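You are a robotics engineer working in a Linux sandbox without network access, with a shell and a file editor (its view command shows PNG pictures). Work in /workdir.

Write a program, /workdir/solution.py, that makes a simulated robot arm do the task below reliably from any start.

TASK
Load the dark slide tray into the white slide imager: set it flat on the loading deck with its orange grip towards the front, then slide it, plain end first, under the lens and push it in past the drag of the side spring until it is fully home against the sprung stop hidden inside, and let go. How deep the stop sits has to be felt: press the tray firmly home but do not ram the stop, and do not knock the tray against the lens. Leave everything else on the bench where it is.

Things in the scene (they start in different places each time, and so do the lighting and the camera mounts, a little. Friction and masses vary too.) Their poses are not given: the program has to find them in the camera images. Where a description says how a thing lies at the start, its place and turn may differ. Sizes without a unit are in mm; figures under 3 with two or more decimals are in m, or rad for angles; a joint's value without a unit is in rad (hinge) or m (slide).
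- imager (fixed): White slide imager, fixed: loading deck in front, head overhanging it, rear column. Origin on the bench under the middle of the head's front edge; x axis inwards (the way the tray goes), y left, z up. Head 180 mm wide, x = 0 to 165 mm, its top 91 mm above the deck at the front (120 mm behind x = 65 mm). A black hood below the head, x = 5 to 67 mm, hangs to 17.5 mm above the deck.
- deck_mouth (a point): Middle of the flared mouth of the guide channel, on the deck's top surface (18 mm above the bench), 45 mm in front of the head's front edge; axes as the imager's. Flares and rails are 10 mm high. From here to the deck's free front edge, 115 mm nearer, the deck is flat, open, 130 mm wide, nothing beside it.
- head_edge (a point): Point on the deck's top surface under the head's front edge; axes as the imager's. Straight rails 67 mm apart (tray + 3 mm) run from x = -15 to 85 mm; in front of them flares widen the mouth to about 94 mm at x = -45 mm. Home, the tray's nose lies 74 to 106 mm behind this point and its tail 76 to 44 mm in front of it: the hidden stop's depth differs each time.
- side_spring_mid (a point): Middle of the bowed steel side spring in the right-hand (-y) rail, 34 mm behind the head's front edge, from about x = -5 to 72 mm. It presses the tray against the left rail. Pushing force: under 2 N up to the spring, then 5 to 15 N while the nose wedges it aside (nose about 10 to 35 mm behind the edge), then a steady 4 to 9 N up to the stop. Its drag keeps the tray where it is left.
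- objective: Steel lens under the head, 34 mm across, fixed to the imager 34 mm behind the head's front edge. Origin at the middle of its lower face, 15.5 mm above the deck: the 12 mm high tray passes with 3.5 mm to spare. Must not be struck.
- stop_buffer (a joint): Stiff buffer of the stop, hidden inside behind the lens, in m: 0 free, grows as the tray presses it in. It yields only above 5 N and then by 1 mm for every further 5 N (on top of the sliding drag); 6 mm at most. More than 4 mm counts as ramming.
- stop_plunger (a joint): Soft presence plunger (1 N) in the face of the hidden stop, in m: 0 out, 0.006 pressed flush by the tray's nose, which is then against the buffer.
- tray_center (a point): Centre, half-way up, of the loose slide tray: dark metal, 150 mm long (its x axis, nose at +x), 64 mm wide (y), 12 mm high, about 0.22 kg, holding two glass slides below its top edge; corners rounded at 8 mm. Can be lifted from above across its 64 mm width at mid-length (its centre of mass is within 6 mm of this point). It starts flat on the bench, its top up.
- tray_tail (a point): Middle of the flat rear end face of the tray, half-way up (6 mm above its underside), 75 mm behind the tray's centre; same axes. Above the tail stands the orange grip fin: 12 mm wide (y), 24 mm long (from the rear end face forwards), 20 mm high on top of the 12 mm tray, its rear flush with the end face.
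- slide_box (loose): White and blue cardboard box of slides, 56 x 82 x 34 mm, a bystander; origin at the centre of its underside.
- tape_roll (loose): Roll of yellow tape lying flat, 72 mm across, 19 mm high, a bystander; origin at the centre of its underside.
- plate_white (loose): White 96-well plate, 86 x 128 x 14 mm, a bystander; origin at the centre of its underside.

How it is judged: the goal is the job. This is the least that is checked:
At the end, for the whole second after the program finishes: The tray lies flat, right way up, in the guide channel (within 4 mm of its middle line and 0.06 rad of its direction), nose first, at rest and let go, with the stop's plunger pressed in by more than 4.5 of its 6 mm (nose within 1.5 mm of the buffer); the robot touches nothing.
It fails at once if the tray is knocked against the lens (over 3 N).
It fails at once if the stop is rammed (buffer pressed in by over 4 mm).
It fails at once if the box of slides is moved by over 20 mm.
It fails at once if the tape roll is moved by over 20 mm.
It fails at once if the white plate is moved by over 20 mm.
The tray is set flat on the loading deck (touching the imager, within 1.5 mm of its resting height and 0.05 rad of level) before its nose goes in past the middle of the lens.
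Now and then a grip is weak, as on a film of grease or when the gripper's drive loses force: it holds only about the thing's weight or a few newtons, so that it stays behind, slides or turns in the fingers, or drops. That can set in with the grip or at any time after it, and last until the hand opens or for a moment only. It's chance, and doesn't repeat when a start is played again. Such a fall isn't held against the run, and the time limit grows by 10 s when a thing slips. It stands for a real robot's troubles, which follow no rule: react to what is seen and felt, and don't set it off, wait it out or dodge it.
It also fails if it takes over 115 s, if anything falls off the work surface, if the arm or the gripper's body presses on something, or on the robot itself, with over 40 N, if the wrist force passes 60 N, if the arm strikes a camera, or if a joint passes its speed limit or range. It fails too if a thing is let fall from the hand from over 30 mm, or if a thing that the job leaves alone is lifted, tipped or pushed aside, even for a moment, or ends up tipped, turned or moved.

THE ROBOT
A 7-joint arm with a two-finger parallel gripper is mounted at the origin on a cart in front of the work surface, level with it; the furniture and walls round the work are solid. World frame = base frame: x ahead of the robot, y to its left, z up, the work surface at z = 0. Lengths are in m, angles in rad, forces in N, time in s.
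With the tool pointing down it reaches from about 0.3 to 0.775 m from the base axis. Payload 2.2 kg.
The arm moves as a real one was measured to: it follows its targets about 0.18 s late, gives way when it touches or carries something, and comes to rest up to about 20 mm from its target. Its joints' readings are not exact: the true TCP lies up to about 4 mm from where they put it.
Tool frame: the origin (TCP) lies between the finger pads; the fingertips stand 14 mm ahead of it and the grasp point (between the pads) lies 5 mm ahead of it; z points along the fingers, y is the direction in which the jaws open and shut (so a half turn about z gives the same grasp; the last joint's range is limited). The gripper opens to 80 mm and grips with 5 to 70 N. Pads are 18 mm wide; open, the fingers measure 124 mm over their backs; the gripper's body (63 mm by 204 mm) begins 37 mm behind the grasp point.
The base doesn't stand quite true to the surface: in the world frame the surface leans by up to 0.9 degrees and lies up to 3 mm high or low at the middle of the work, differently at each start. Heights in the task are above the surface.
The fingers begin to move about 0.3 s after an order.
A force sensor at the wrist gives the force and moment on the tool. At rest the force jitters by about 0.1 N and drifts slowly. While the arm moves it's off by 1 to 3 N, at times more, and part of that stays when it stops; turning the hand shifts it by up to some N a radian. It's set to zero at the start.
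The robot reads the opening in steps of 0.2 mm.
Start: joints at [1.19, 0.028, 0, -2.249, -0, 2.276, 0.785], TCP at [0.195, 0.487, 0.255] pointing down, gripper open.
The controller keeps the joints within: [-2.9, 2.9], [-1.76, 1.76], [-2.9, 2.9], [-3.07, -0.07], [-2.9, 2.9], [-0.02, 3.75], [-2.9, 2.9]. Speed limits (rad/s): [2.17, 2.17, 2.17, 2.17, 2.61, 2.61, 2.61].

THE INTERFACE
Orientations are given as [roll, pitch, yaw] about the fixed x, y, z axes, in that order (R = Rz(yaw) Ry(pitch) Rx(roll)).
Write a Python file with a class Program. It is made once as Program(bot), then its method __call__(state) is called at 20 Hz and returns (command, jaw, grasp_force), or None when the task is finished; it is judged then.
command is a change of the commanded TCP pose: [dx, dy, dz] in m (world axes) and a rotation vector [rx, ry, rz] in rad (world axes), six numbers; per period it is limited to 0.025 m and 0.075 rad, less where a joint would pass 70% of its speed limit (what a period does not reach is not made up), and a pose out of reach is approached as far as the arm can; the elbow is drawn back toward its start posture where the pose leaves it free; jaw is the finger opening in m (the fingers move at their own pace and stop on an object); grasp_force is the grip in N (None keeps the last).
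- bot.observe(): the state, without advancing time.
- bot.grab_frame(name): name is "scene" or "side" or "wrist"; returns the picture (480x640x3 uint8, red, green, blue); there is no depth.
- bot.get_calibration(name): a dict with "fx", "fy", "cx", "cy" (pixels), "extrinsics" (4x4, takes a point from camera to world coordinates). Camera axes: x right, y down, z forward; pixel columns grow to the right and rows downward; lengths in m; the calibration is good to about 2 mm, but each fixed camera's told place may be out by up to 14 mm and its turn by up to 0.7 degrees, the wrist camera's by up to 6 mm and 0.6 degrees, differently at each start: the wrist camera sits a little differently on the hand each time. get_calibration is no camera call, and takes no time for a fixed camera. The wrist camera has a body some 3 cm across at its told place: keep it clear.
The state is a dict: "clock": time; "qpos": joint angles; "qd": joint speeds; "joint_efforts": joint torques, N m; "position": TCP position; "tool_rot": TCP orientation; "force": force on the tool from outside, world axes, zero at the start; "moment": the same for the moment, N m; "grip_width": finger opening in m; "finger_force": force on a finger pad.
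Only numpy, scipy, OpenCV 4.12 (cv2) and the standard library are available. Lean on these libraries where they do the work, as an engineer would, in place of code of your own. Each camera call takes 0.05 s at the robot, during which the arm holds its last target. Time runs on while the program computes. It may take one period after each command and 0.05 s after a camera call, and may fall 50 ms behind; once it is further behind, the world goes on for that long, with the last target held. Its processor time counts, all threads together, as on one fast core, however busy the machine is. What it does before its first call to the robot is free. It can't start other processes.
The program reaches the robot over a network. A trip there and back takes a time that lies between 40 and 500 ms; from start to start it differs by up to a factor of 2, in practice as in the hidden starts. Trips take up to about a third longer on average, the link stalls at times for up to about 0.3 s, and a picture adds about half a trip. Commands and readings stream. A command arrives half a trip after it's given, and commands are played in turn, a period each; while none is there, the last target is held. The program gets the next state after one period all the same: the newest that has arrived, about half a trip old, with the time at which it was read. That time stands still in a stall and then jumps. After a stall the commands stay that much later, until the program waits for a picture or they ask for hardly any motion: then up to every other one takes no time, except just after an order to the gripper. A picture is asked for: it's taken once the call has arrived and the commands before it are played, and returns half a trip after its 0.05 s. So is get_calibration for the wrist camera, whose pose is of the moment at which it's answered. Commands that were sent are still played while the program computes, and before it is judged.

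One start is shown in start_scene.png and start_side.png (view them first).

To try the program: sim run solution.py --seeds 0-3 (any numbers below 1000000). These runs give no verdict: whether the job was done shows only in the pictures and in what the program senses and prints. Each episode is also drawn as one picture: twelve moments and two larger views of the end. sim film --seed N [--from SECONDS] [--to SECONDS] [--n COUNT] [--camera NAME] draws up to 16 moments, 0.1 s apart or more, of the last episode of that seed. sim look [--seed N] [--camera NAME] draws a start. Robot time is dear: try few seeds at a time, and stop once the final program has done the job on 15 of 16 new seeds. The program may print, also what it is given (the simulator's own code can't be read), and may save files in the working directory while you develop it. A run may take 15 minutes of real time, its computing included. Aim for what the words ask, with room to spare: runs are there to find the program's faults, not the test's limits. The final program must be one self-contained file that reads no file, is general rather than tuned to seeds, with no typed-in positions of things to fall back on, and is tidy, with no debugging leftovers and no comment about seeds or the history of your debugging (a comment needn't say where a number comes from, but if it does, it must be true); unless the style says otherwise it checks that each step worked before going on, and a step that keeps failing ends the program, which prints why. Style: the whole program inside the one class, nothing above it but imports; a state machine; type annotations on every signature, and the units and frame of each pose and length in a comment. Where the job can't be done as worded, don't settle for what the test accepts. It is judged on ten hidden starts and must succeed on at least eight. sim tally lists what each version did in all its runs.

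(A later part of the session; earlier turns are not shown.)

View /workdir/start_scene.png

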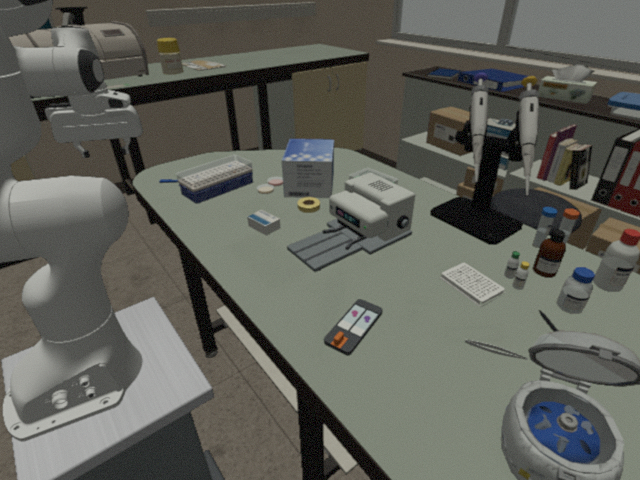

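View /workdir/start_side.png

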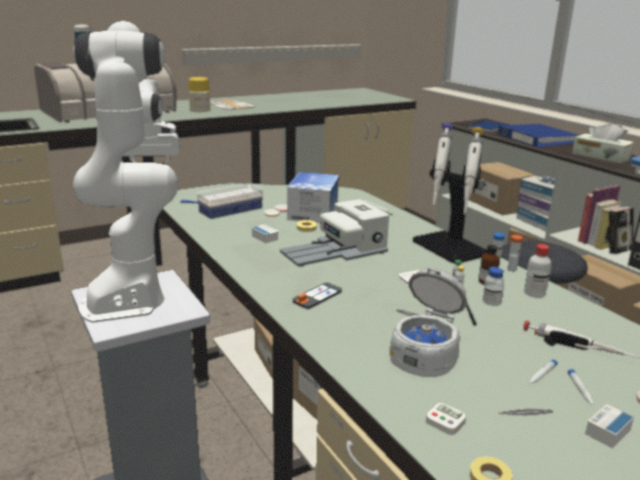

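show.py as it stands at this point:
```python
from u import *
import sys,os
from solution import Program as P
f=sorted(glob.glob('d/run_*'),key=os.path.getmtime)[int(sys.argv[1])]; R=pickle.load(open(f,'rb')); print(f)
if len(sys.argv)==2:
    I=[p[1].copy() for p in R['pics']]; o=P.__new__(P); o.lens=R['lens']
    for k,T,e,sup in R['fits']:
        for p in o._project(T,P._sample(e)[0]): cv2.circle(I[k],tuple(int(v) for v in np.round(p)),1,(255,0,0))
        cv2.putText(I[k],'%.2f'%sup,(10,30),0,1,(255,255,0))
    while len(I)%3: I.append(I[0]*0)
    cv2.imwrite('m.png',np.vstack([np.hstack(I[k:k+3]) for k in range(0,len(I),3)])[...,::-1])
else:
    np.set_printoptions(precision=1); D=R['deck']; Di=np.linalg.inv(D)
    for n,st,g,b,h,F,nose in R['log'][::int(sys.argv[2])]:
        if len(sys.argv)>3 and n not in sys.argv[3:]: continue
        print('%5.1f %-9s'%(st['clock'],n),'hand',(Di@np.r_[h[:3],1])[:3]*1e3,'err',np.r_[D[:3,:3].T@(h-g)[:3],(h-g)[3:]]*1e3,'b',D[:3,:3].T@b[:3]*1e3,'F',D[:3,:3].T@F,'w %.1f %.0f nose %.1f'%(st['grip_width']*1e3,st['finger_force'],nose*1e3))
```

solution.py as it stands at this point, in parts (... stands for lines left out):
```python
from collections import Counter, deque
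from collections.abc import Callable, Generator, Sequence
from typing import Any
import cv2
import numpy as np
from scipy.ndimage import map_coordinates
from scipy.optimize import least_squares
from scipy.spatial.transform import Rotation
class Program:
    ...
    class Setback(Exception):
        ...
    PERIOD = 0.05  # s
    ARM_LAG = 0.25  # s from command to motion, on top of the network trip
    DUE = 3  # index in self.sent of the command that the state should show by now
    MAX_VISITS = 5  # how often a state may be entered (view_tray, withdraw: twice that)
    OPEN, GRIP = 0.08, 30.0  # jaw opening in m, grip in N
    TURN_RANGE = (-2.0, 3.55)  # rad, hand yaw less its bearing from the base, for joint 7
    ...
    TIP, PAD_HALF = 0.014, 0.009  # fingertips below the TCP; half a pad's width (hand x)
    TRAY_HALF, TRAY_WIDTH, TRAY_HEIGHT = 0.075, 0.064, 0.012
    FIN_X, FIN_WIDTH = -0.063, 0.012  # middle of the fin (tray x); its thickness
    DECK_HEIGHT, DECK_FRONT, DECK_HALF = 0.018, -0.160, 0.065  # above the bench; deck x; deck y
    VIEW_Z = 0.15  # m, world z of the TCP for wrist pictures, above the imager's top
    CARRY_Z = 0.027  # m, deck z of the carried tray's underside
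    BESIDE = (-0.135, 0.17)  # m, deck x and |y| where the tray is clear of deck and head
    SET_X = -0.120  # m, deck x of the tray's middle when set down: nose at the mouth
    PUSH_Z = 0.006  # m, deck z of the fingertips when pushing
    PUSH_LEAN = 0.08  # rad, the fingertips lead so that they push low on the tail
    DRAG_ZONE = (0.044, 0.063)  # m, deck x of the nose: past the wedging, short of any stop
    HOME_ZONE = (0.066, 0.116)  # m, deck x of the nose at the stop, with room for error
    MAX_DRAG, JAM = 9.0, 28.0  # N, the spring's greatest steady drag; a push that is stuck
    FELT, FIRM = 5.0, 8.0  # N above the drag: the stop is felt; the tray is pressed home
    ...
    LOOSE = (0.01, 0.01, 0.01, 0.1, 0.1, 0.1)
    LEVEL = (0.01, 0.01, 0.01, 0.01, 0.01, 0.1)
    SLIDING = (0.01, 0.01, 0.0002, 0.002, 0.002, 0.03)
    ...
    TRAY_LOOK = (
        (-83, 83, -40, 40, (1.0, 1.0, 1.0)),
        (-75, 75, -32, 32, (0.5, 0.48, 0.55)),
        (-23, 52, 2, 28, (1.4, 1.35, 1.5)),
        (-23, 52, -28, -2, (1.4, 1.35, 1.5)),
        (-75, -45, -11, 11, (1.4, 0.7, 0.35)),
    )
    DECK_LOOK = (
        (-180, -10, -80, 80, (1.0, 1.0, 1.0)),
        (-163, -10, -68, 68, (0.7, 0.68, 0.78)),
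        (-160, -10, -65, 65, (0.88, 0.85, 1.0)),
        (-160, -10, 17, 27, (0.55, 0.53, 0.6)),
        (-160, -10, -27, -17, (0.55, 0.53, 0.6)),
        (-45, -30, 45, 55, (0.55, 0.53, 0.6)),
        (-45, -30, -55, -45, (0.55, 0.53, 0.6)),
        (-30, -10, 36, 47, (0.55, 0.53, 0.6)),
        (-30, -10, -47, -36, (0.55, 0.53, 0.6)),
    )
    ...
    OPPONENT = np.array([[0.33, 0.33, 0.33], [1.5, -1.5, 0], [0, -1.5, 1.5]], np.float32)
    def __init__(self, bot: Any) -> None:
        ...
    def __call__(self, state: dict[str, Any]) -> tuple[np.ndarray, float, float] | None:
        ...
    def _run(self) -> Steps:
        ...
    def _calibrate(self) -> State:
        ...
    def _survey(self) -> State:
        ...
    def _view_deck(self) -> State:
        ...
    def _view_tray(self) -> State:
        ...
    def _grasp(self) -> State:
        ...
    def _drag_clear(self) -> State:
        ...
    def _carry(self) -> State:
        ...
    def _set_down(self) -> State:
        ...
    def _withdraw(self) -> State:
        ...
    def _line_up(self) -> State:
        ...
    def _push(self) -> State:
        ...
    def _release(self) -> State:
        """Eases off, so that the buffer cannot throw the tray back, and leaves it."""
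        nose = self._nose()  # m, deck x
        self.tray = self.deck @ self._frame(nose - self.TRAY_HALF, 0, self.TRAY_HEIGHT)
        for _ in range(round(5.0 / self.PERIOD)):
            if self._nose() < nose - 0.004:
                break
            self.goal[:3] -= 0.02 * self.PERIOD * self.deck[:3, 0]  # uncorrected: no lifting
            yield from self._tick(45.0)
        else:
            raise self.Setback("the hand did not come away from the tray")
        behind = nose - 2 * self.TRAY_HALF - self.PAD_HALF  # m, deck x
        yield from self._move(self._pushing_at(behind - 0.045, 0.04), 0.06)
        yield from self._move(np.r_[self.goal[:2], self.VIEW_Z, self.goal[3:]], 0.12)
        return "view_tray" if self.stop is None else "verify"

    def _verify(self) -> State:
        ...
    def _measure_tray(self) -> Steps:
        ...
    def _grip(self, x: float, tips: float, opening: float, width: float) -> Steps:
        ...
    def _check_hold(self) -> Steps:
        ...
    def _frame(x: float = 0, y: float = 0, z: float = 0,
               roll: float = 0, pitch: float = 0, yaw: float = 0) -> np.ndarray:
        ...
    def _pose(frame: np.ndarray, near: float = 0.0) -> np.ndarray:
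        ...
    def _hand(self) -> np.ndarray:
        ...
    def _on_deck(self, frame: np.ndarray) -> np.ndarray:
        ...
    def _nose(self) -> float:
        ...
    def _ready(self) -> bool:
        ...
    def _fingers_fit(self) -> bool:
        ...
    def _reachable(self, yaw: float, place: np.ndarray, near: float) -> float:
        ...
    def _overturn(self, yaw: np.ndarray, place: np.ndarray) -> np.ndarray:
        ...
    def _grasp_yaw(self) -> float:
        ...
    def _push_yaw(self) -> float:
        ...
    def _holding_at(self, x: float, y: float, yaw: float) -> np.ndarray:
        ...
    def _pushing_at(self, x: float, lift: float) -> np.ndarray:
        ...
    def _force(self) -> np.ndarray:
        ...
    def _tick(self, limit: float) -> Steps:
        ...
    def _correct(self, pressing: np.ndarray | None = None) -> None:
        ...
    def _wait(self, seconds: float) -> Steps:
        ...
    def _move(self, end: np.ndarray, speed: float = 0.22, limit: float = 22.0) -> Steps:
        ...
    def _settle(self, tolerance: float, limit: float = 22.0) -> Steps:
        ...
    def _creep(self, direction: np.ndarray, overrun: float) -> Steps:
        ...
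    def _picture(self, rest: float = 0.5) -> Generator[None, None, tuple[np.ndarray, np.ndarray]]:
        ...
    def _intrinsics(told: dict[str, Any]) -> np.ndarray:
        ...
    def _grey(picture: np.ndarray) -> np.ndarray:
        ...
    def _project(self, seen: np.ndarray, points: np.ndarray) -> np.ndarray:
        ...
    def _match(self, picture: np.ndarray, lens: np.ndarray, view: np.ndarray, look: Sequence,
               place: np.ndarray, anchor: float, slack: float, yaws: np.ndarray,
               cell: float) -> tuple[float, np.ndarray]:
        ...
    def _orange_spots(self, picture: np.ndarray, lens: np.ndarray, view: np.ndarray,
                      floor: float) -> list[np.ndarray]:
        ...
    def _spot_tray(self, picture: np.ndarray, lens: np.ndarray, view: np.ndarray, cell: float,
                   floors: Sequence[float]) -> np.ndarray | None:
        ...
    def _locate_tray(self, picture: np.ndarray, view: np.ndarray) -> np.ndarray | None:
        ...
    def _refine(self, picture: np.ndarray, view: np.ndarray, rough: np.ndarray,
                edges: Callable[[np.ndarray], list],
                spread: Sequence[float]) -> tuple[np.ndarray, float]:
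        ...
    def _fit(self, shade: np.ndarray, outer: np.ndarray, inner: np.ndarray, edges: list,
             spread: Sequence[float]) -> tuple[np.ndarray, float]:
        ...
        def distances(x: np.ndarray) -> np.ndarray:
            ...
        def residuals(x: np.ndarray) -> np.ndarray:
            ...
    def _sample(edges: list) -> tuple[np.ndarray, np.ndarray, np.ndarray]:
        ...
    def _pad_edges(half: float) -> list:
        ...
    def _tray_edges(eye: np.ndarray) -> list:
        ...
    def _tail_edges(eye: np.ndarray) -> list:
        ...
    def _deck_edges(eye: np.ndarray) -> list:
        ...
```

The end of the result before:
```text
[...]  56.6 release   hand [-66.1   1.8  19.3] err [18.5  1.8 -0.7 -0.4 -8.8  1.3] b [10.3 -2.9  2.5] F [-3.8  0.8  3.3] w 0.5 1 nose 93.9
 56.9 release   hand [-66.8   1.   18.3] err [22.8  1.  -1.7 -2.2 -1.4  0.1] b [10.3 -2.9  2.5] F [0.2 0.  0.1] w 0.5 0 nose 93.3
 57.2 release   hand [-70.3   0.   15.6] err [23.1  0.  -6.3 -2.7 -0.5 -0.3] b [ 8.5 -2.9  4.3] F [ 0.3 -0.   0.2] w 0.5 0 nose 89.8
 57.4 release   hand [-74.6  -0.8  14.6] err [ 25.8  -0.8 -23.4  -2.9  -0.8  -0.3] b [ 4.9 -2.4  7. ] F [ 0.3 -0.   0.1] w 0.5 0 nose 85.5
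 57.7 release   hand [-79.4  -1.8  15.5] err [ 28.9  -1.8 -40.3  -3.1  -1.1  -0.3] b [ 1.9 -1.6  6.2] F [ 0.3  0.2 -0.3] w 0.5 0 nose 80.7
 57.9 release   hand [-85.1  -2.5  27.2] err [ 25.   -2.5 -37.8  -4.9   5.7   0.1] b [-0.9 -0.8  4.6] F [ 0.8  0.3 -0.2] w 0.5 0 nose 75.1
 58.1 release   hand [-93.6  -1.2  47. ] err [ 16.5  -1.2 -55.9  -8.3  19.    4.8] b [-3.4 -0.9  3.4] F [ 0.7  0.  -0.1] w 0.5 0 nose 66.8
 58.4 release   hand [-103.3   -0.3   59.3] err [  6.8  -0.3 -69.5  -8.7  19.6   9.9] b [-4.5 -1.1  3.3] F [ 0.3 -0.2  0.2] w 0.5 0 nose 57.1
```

```bash
cd /workdir; cat > e3.py <<'E'
exec(open('ed.py').read())
rep("            self.goal[:3] -= 0.02 * self.PERIOD * self.deck[:3, 0]  # uncorrected: no lifting\n","            self.goal[:3] += back * self.PERIOD  # no correction here: it could lift the tail\n")
rep("        for _ in range(round(5.0 /","        back = self.deck[:3, :3] @ [-0.02, 0, 0.002]  # m/s, world; the arm sags as it reverses\n        for _ in range(round(5.0 /")
open('solution.py','w').write(s)
E
python e3.py; cat > inj.py <<'E'
np.set_printoptions(suppress=True)
class Inj(Dev):
    done=False
    def _move(s,end,*a):
        if s.holding and not s.done and s.name=='carry' and abs(s._on_deck(s._frame(*end))[1])<.01:
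            s.done=True; y=float(open('scen.txt').read()); sg=np.sign(s._on_deck(s._frame(*s.goal))[1])
            yield from super()._move(s._holding_at(-.124,sg*y,end[5]),.1); yield from s._settle(.003)
            s.jaw=.075; yield from s._wait(.5); s.jaw=0.; yield from s._wait(2)
        yield from super()._move(end,*a)
Program=Inj
E
python mkdev.py inj.py; echo 0.08 > scen.txt; sim run dev.py --seeds 5; python show.py -1; cp m.png m1.png; echo 0.04 > scen.txt; sim run dev.py --seeds 7; python show.py -1
```

View /workdir/m1.png

```text
seed 5: ran (75.2 s, 3.82 s of it while the program computed)
  peaks (forces smoothed over 0.04 s; joint_speed as a share of its limit): {'wrist_N': 12.02, 'joint_speed': 0.54}
  printed:
    0.0 ['calibrate'] tray/deck [0. 0. 0. 0. 0. 0.] held [0. 0. 0.]
          fit 0.98 [ 0.6 -0.3 -0.5 -0.  -0.   3. ]
    0.3 ['survey', 'view_deck'] tray/deck [ -276.5   411.3    -6.      0.      0.  -2703.2] held [0. 0. 0.]
          fit 1.00 [ -1.7  -0.8  -0.8   1.1 -11.4   1.2]
    5.6 ['view_tray'] tray/deck [ -296.6   404.     -4.1     0.      0.  -2674.3] held [0. 0. 0.]
          fit 1.00 [ 0.2 -0.5  5.6  4.4 13.  -7.6]
    8.7 ['grasp'] tray/deck [ -285.4   406.7    -0.4     4.4    13.  -2744.4] held [0. 0. 0.]
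    14.0 ['carry'] tray/deck [ -285.4   406.7    -0.4     4.4    13.  -2744.4] held [-0. -0. -4.]
          fit 0.77 [ 1.9  0.1 -1.3 -6.9 -9.9 -1.2]
          fit 0.82 [-0.3 -0.   0.  -4.5 -9.4 -1.1]
    22.7 s, carry: the tray slipped out of the fingers.
    22.7 ['set_down', 'withdraw'] tray/deck [-122.6   80.    43.    -0.9   -6.2    0. ] held [-1.6 -0.  -5.2]
    24.3 ['view_tray'] tray/deck [-122.6   80.    43.    -0.9   -6.2    0. ] held [-1.6 -0.  -5.2]
          fit 0.95 [  0.2  -1.2   0.8  -6.2  -7.4 -15.8]
    25.3 ['drag_clear'] tray/deck [-123.7   98.1   -5.2   -6.2   -7.4   -2.7] held [-1.6 -0.  -5.2]
    33.3 ['set_down'] tray/deck [-123.7   98.1   -5.2   -6.2   -7.4   -2.7] held [-63.  -0. -22.]
    35.5 s, set_down: the fingers did not open.
    35.5 ['withdraw'] tray/deck [-122.   168.4   -3.8   -6.5  -14.    -1.3] held [-63.  -0. -22.]
    36.5 ['view_tray'] tray/deck [-122.   168.4   -3.8   -6.5  -14.    -1.3] held [-63.  -0. -22.]
          fit 1.00 [  0.5  -1.    2.4   3.3  -6.7 -11.5]
    38.1 ['grasp'] tray/deck [-122.4  167.5   -3.6    3.3   -6.7    1.6] held [-63.  -0. -22.]
    43.0 ['carry'] tray/deck [-122.4  167.5   -3.6    3.3   -6.7    1.6] held [-0. -0. -4.]
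          fit 0.83 [-0.6 -0.1 -1.2  6.6 -3.8 -1.6]
          fit 0.83 [-0.  -0.  -0.   6.4 -3.6 -1.6]
    47.0 ['set_down'] tray/deck [-122.4  167.5   -3.6    3.3   -6.7    1.6] held [ 0.6 -0.  -5.2]
    51.2 ['withdraw'] tray/deck [-119.8   -0.1   12.3    0.8   -1.7    0.3] held [ 0.6 -0.  -5.2]
    52.2 ['view_tray'] tray/deck [-119.8   -0.1   12.3    0.8   -1.7    0.3] held [ 0.6 -0.  -5.2]
          fit 0.98 [  0.4   1.2   0.2   0.4  -1.6 -18.5]
    53.2 ['line_up'] tray/deck [-118.7   -3.1   12.     0.4   -1.6   -5.3] held [ 0.6 -0.  -5.2]
    58.6 ['push'] tray/deck [-118.7   -3.1   12.     0.4   -1.6   -5.3] held [ 0.6 -0.  -5.2]
    Stop felt at 77 mm with 11.5 N; drag 2.9 N.
    67.8 ['release'] tray/deck [ 1.5 -0.  12.   0.   0.   0. ] held [ 0.6 -0.  -5.2]
    71.4 ['verify'] tray/deck [ 1.5 -0.  12.   0.   0.   0. ] held [ 0.6 -0.  -5.2]
          fit 1.00 [ 0.5 -0.2 -0.   0.  -0.   3.1]
    The tray is home, seen with its nose at 76 mm.
    deck [ 0.685 -0.048  0.016  0.     0.    -0.109] delay 0.49169999999999997
seed 5 drawn, picture: /workdir/pics/film_12_5.png
1 run
d/run_1799220364_5725.pkl
seed 7: ran (76.19 s, 2.09 s of it while the program computed)
  peaks (forces smoothed over 0.04 s; joint_speed as a share of its limit): {'wrist_N': 11.84, 'joint_speed': 0.54}
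  printed:
    0.0 ['calibrate'] tray/deck [0. 0. 0. 0. 0. 0.] held [0. 0. 0.]
          fit 0.77 [-0.5  0.3  0.  -0.  -0.  -1.6]
    0.5 ['survey', 'view_deck'] tray/deck [ -91.8 -224.4   -6.     0.     0.  2480. ] held [0. 0. 0.]
          fit 1.00 [ -2.4  -1.2   0.9   0.5 -10.9 -13.3]
    6.0 ['view_tray'] tray/deck [ -92.2 -222.1   -5.8    0.     0.  2523.3] held [0. 0. 0.]
          fit 1.00 [-0.8 -0.1 -2.6 -3.8 11.2 -7.9]
    10.2 ['grasp'] tray/deck [ -79.7 -224.9   -8.6   -3.8   11.2 2490.4] held [0. 0. 0.]
    16.6 ['carry'] tray/deck [ -79.7 -224.9   -8.6   -3.8   11.2 2490.4] held [ 0.  0. -4.]
          fit 0.92 [ 3.2  0.1  1.3 -1.4 -1.3  3.6]
          fit 0.92 [-0.2  0.1 -0.  -1.8 -0.9  3.5]
    25.2 s, carry: the tray slipped out of the fingers.
    25.2 ['set_down', 'withdraw'] tray/deck [-122.7  -39.2   43.4   -2.1   -7.6    0. ] held [ 3.   0.  -2.7]
    26.8 ['view_tray'] tray/deck [-122.7  -39.2   43.4   -2.1   -7.6    0. ] held [ 3.   0.  -2.7]
          fit 0.97 [  0.6   0.2  -0.6   7.6 -13.9  22.7]
    31.7 ['grasp'] tray/deck [-120.7  -46.3   11.4    7.6  -13.9   50.3] held [ 3.   0.  -2.7]
    37.3 ['carry'] tray/deck [-120.7  -46.3   11.4    7.6  -13.9   50.3] held [-0. -0. -4.]
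          fit 0.90 [ 0.5 -0.  -1.3  8.7 -2.  10.3]
    41.1 ['set_down'] tray/deck [-120.7  -46.3   11.4    7.6  -13.9   50.3] held [-0.5 -0.  -5.3]
    46.9 ['withdraw'] tray/deck [-118.2    0.5   12.3    0.5   -5.7   -0.5] held [-0.5 -0.  -5.3]
    48.0 ['view_tray'] tray/deck [-118.2    0.5   12.3    0.5   -5.7   -0.5] held [-0.5 -0.  -5.3]
          fit 0.98 [  0.4   0.5  -0.    6.3 -14.2 -21.8]
    49.2 ['line_up'] tray/deck [-116.8   -2.3   12.     6.3  -14.2    5.9] held [-0.5 -0.  -5.3]
    54.7 ['push'] tray/deck [-116.8   -2.3   12.     6.3  -14.2    5.9] held [-0.5 -0.  -5.3]
    Stop felt at 86 mm with 11.4 N; drag 2.6 N.
    68.3 ['release'] tray/deck [10.7 -0.  12.   0.   0.   0. ] held [-0.5 -0.  -5.3]
    72.0 ['verify'] tray/deck [10.7 -0.  12.   0.   0.   0. ] held [-0.5 -0.  -5.3]
          fit 1.00 [ 0.9 -0.3  0.  -0.   0.2  1.3]
    The tray is home, seen with its nose at 86 mm.
    deck [ 0.628 -0.084  0.018  0.     0.    -0.123] delay 0.6333
seed 7 drawn, picture: /workdir/pics/film_13_7.png
1 run
d/run_1799220544_2868.pkl
```

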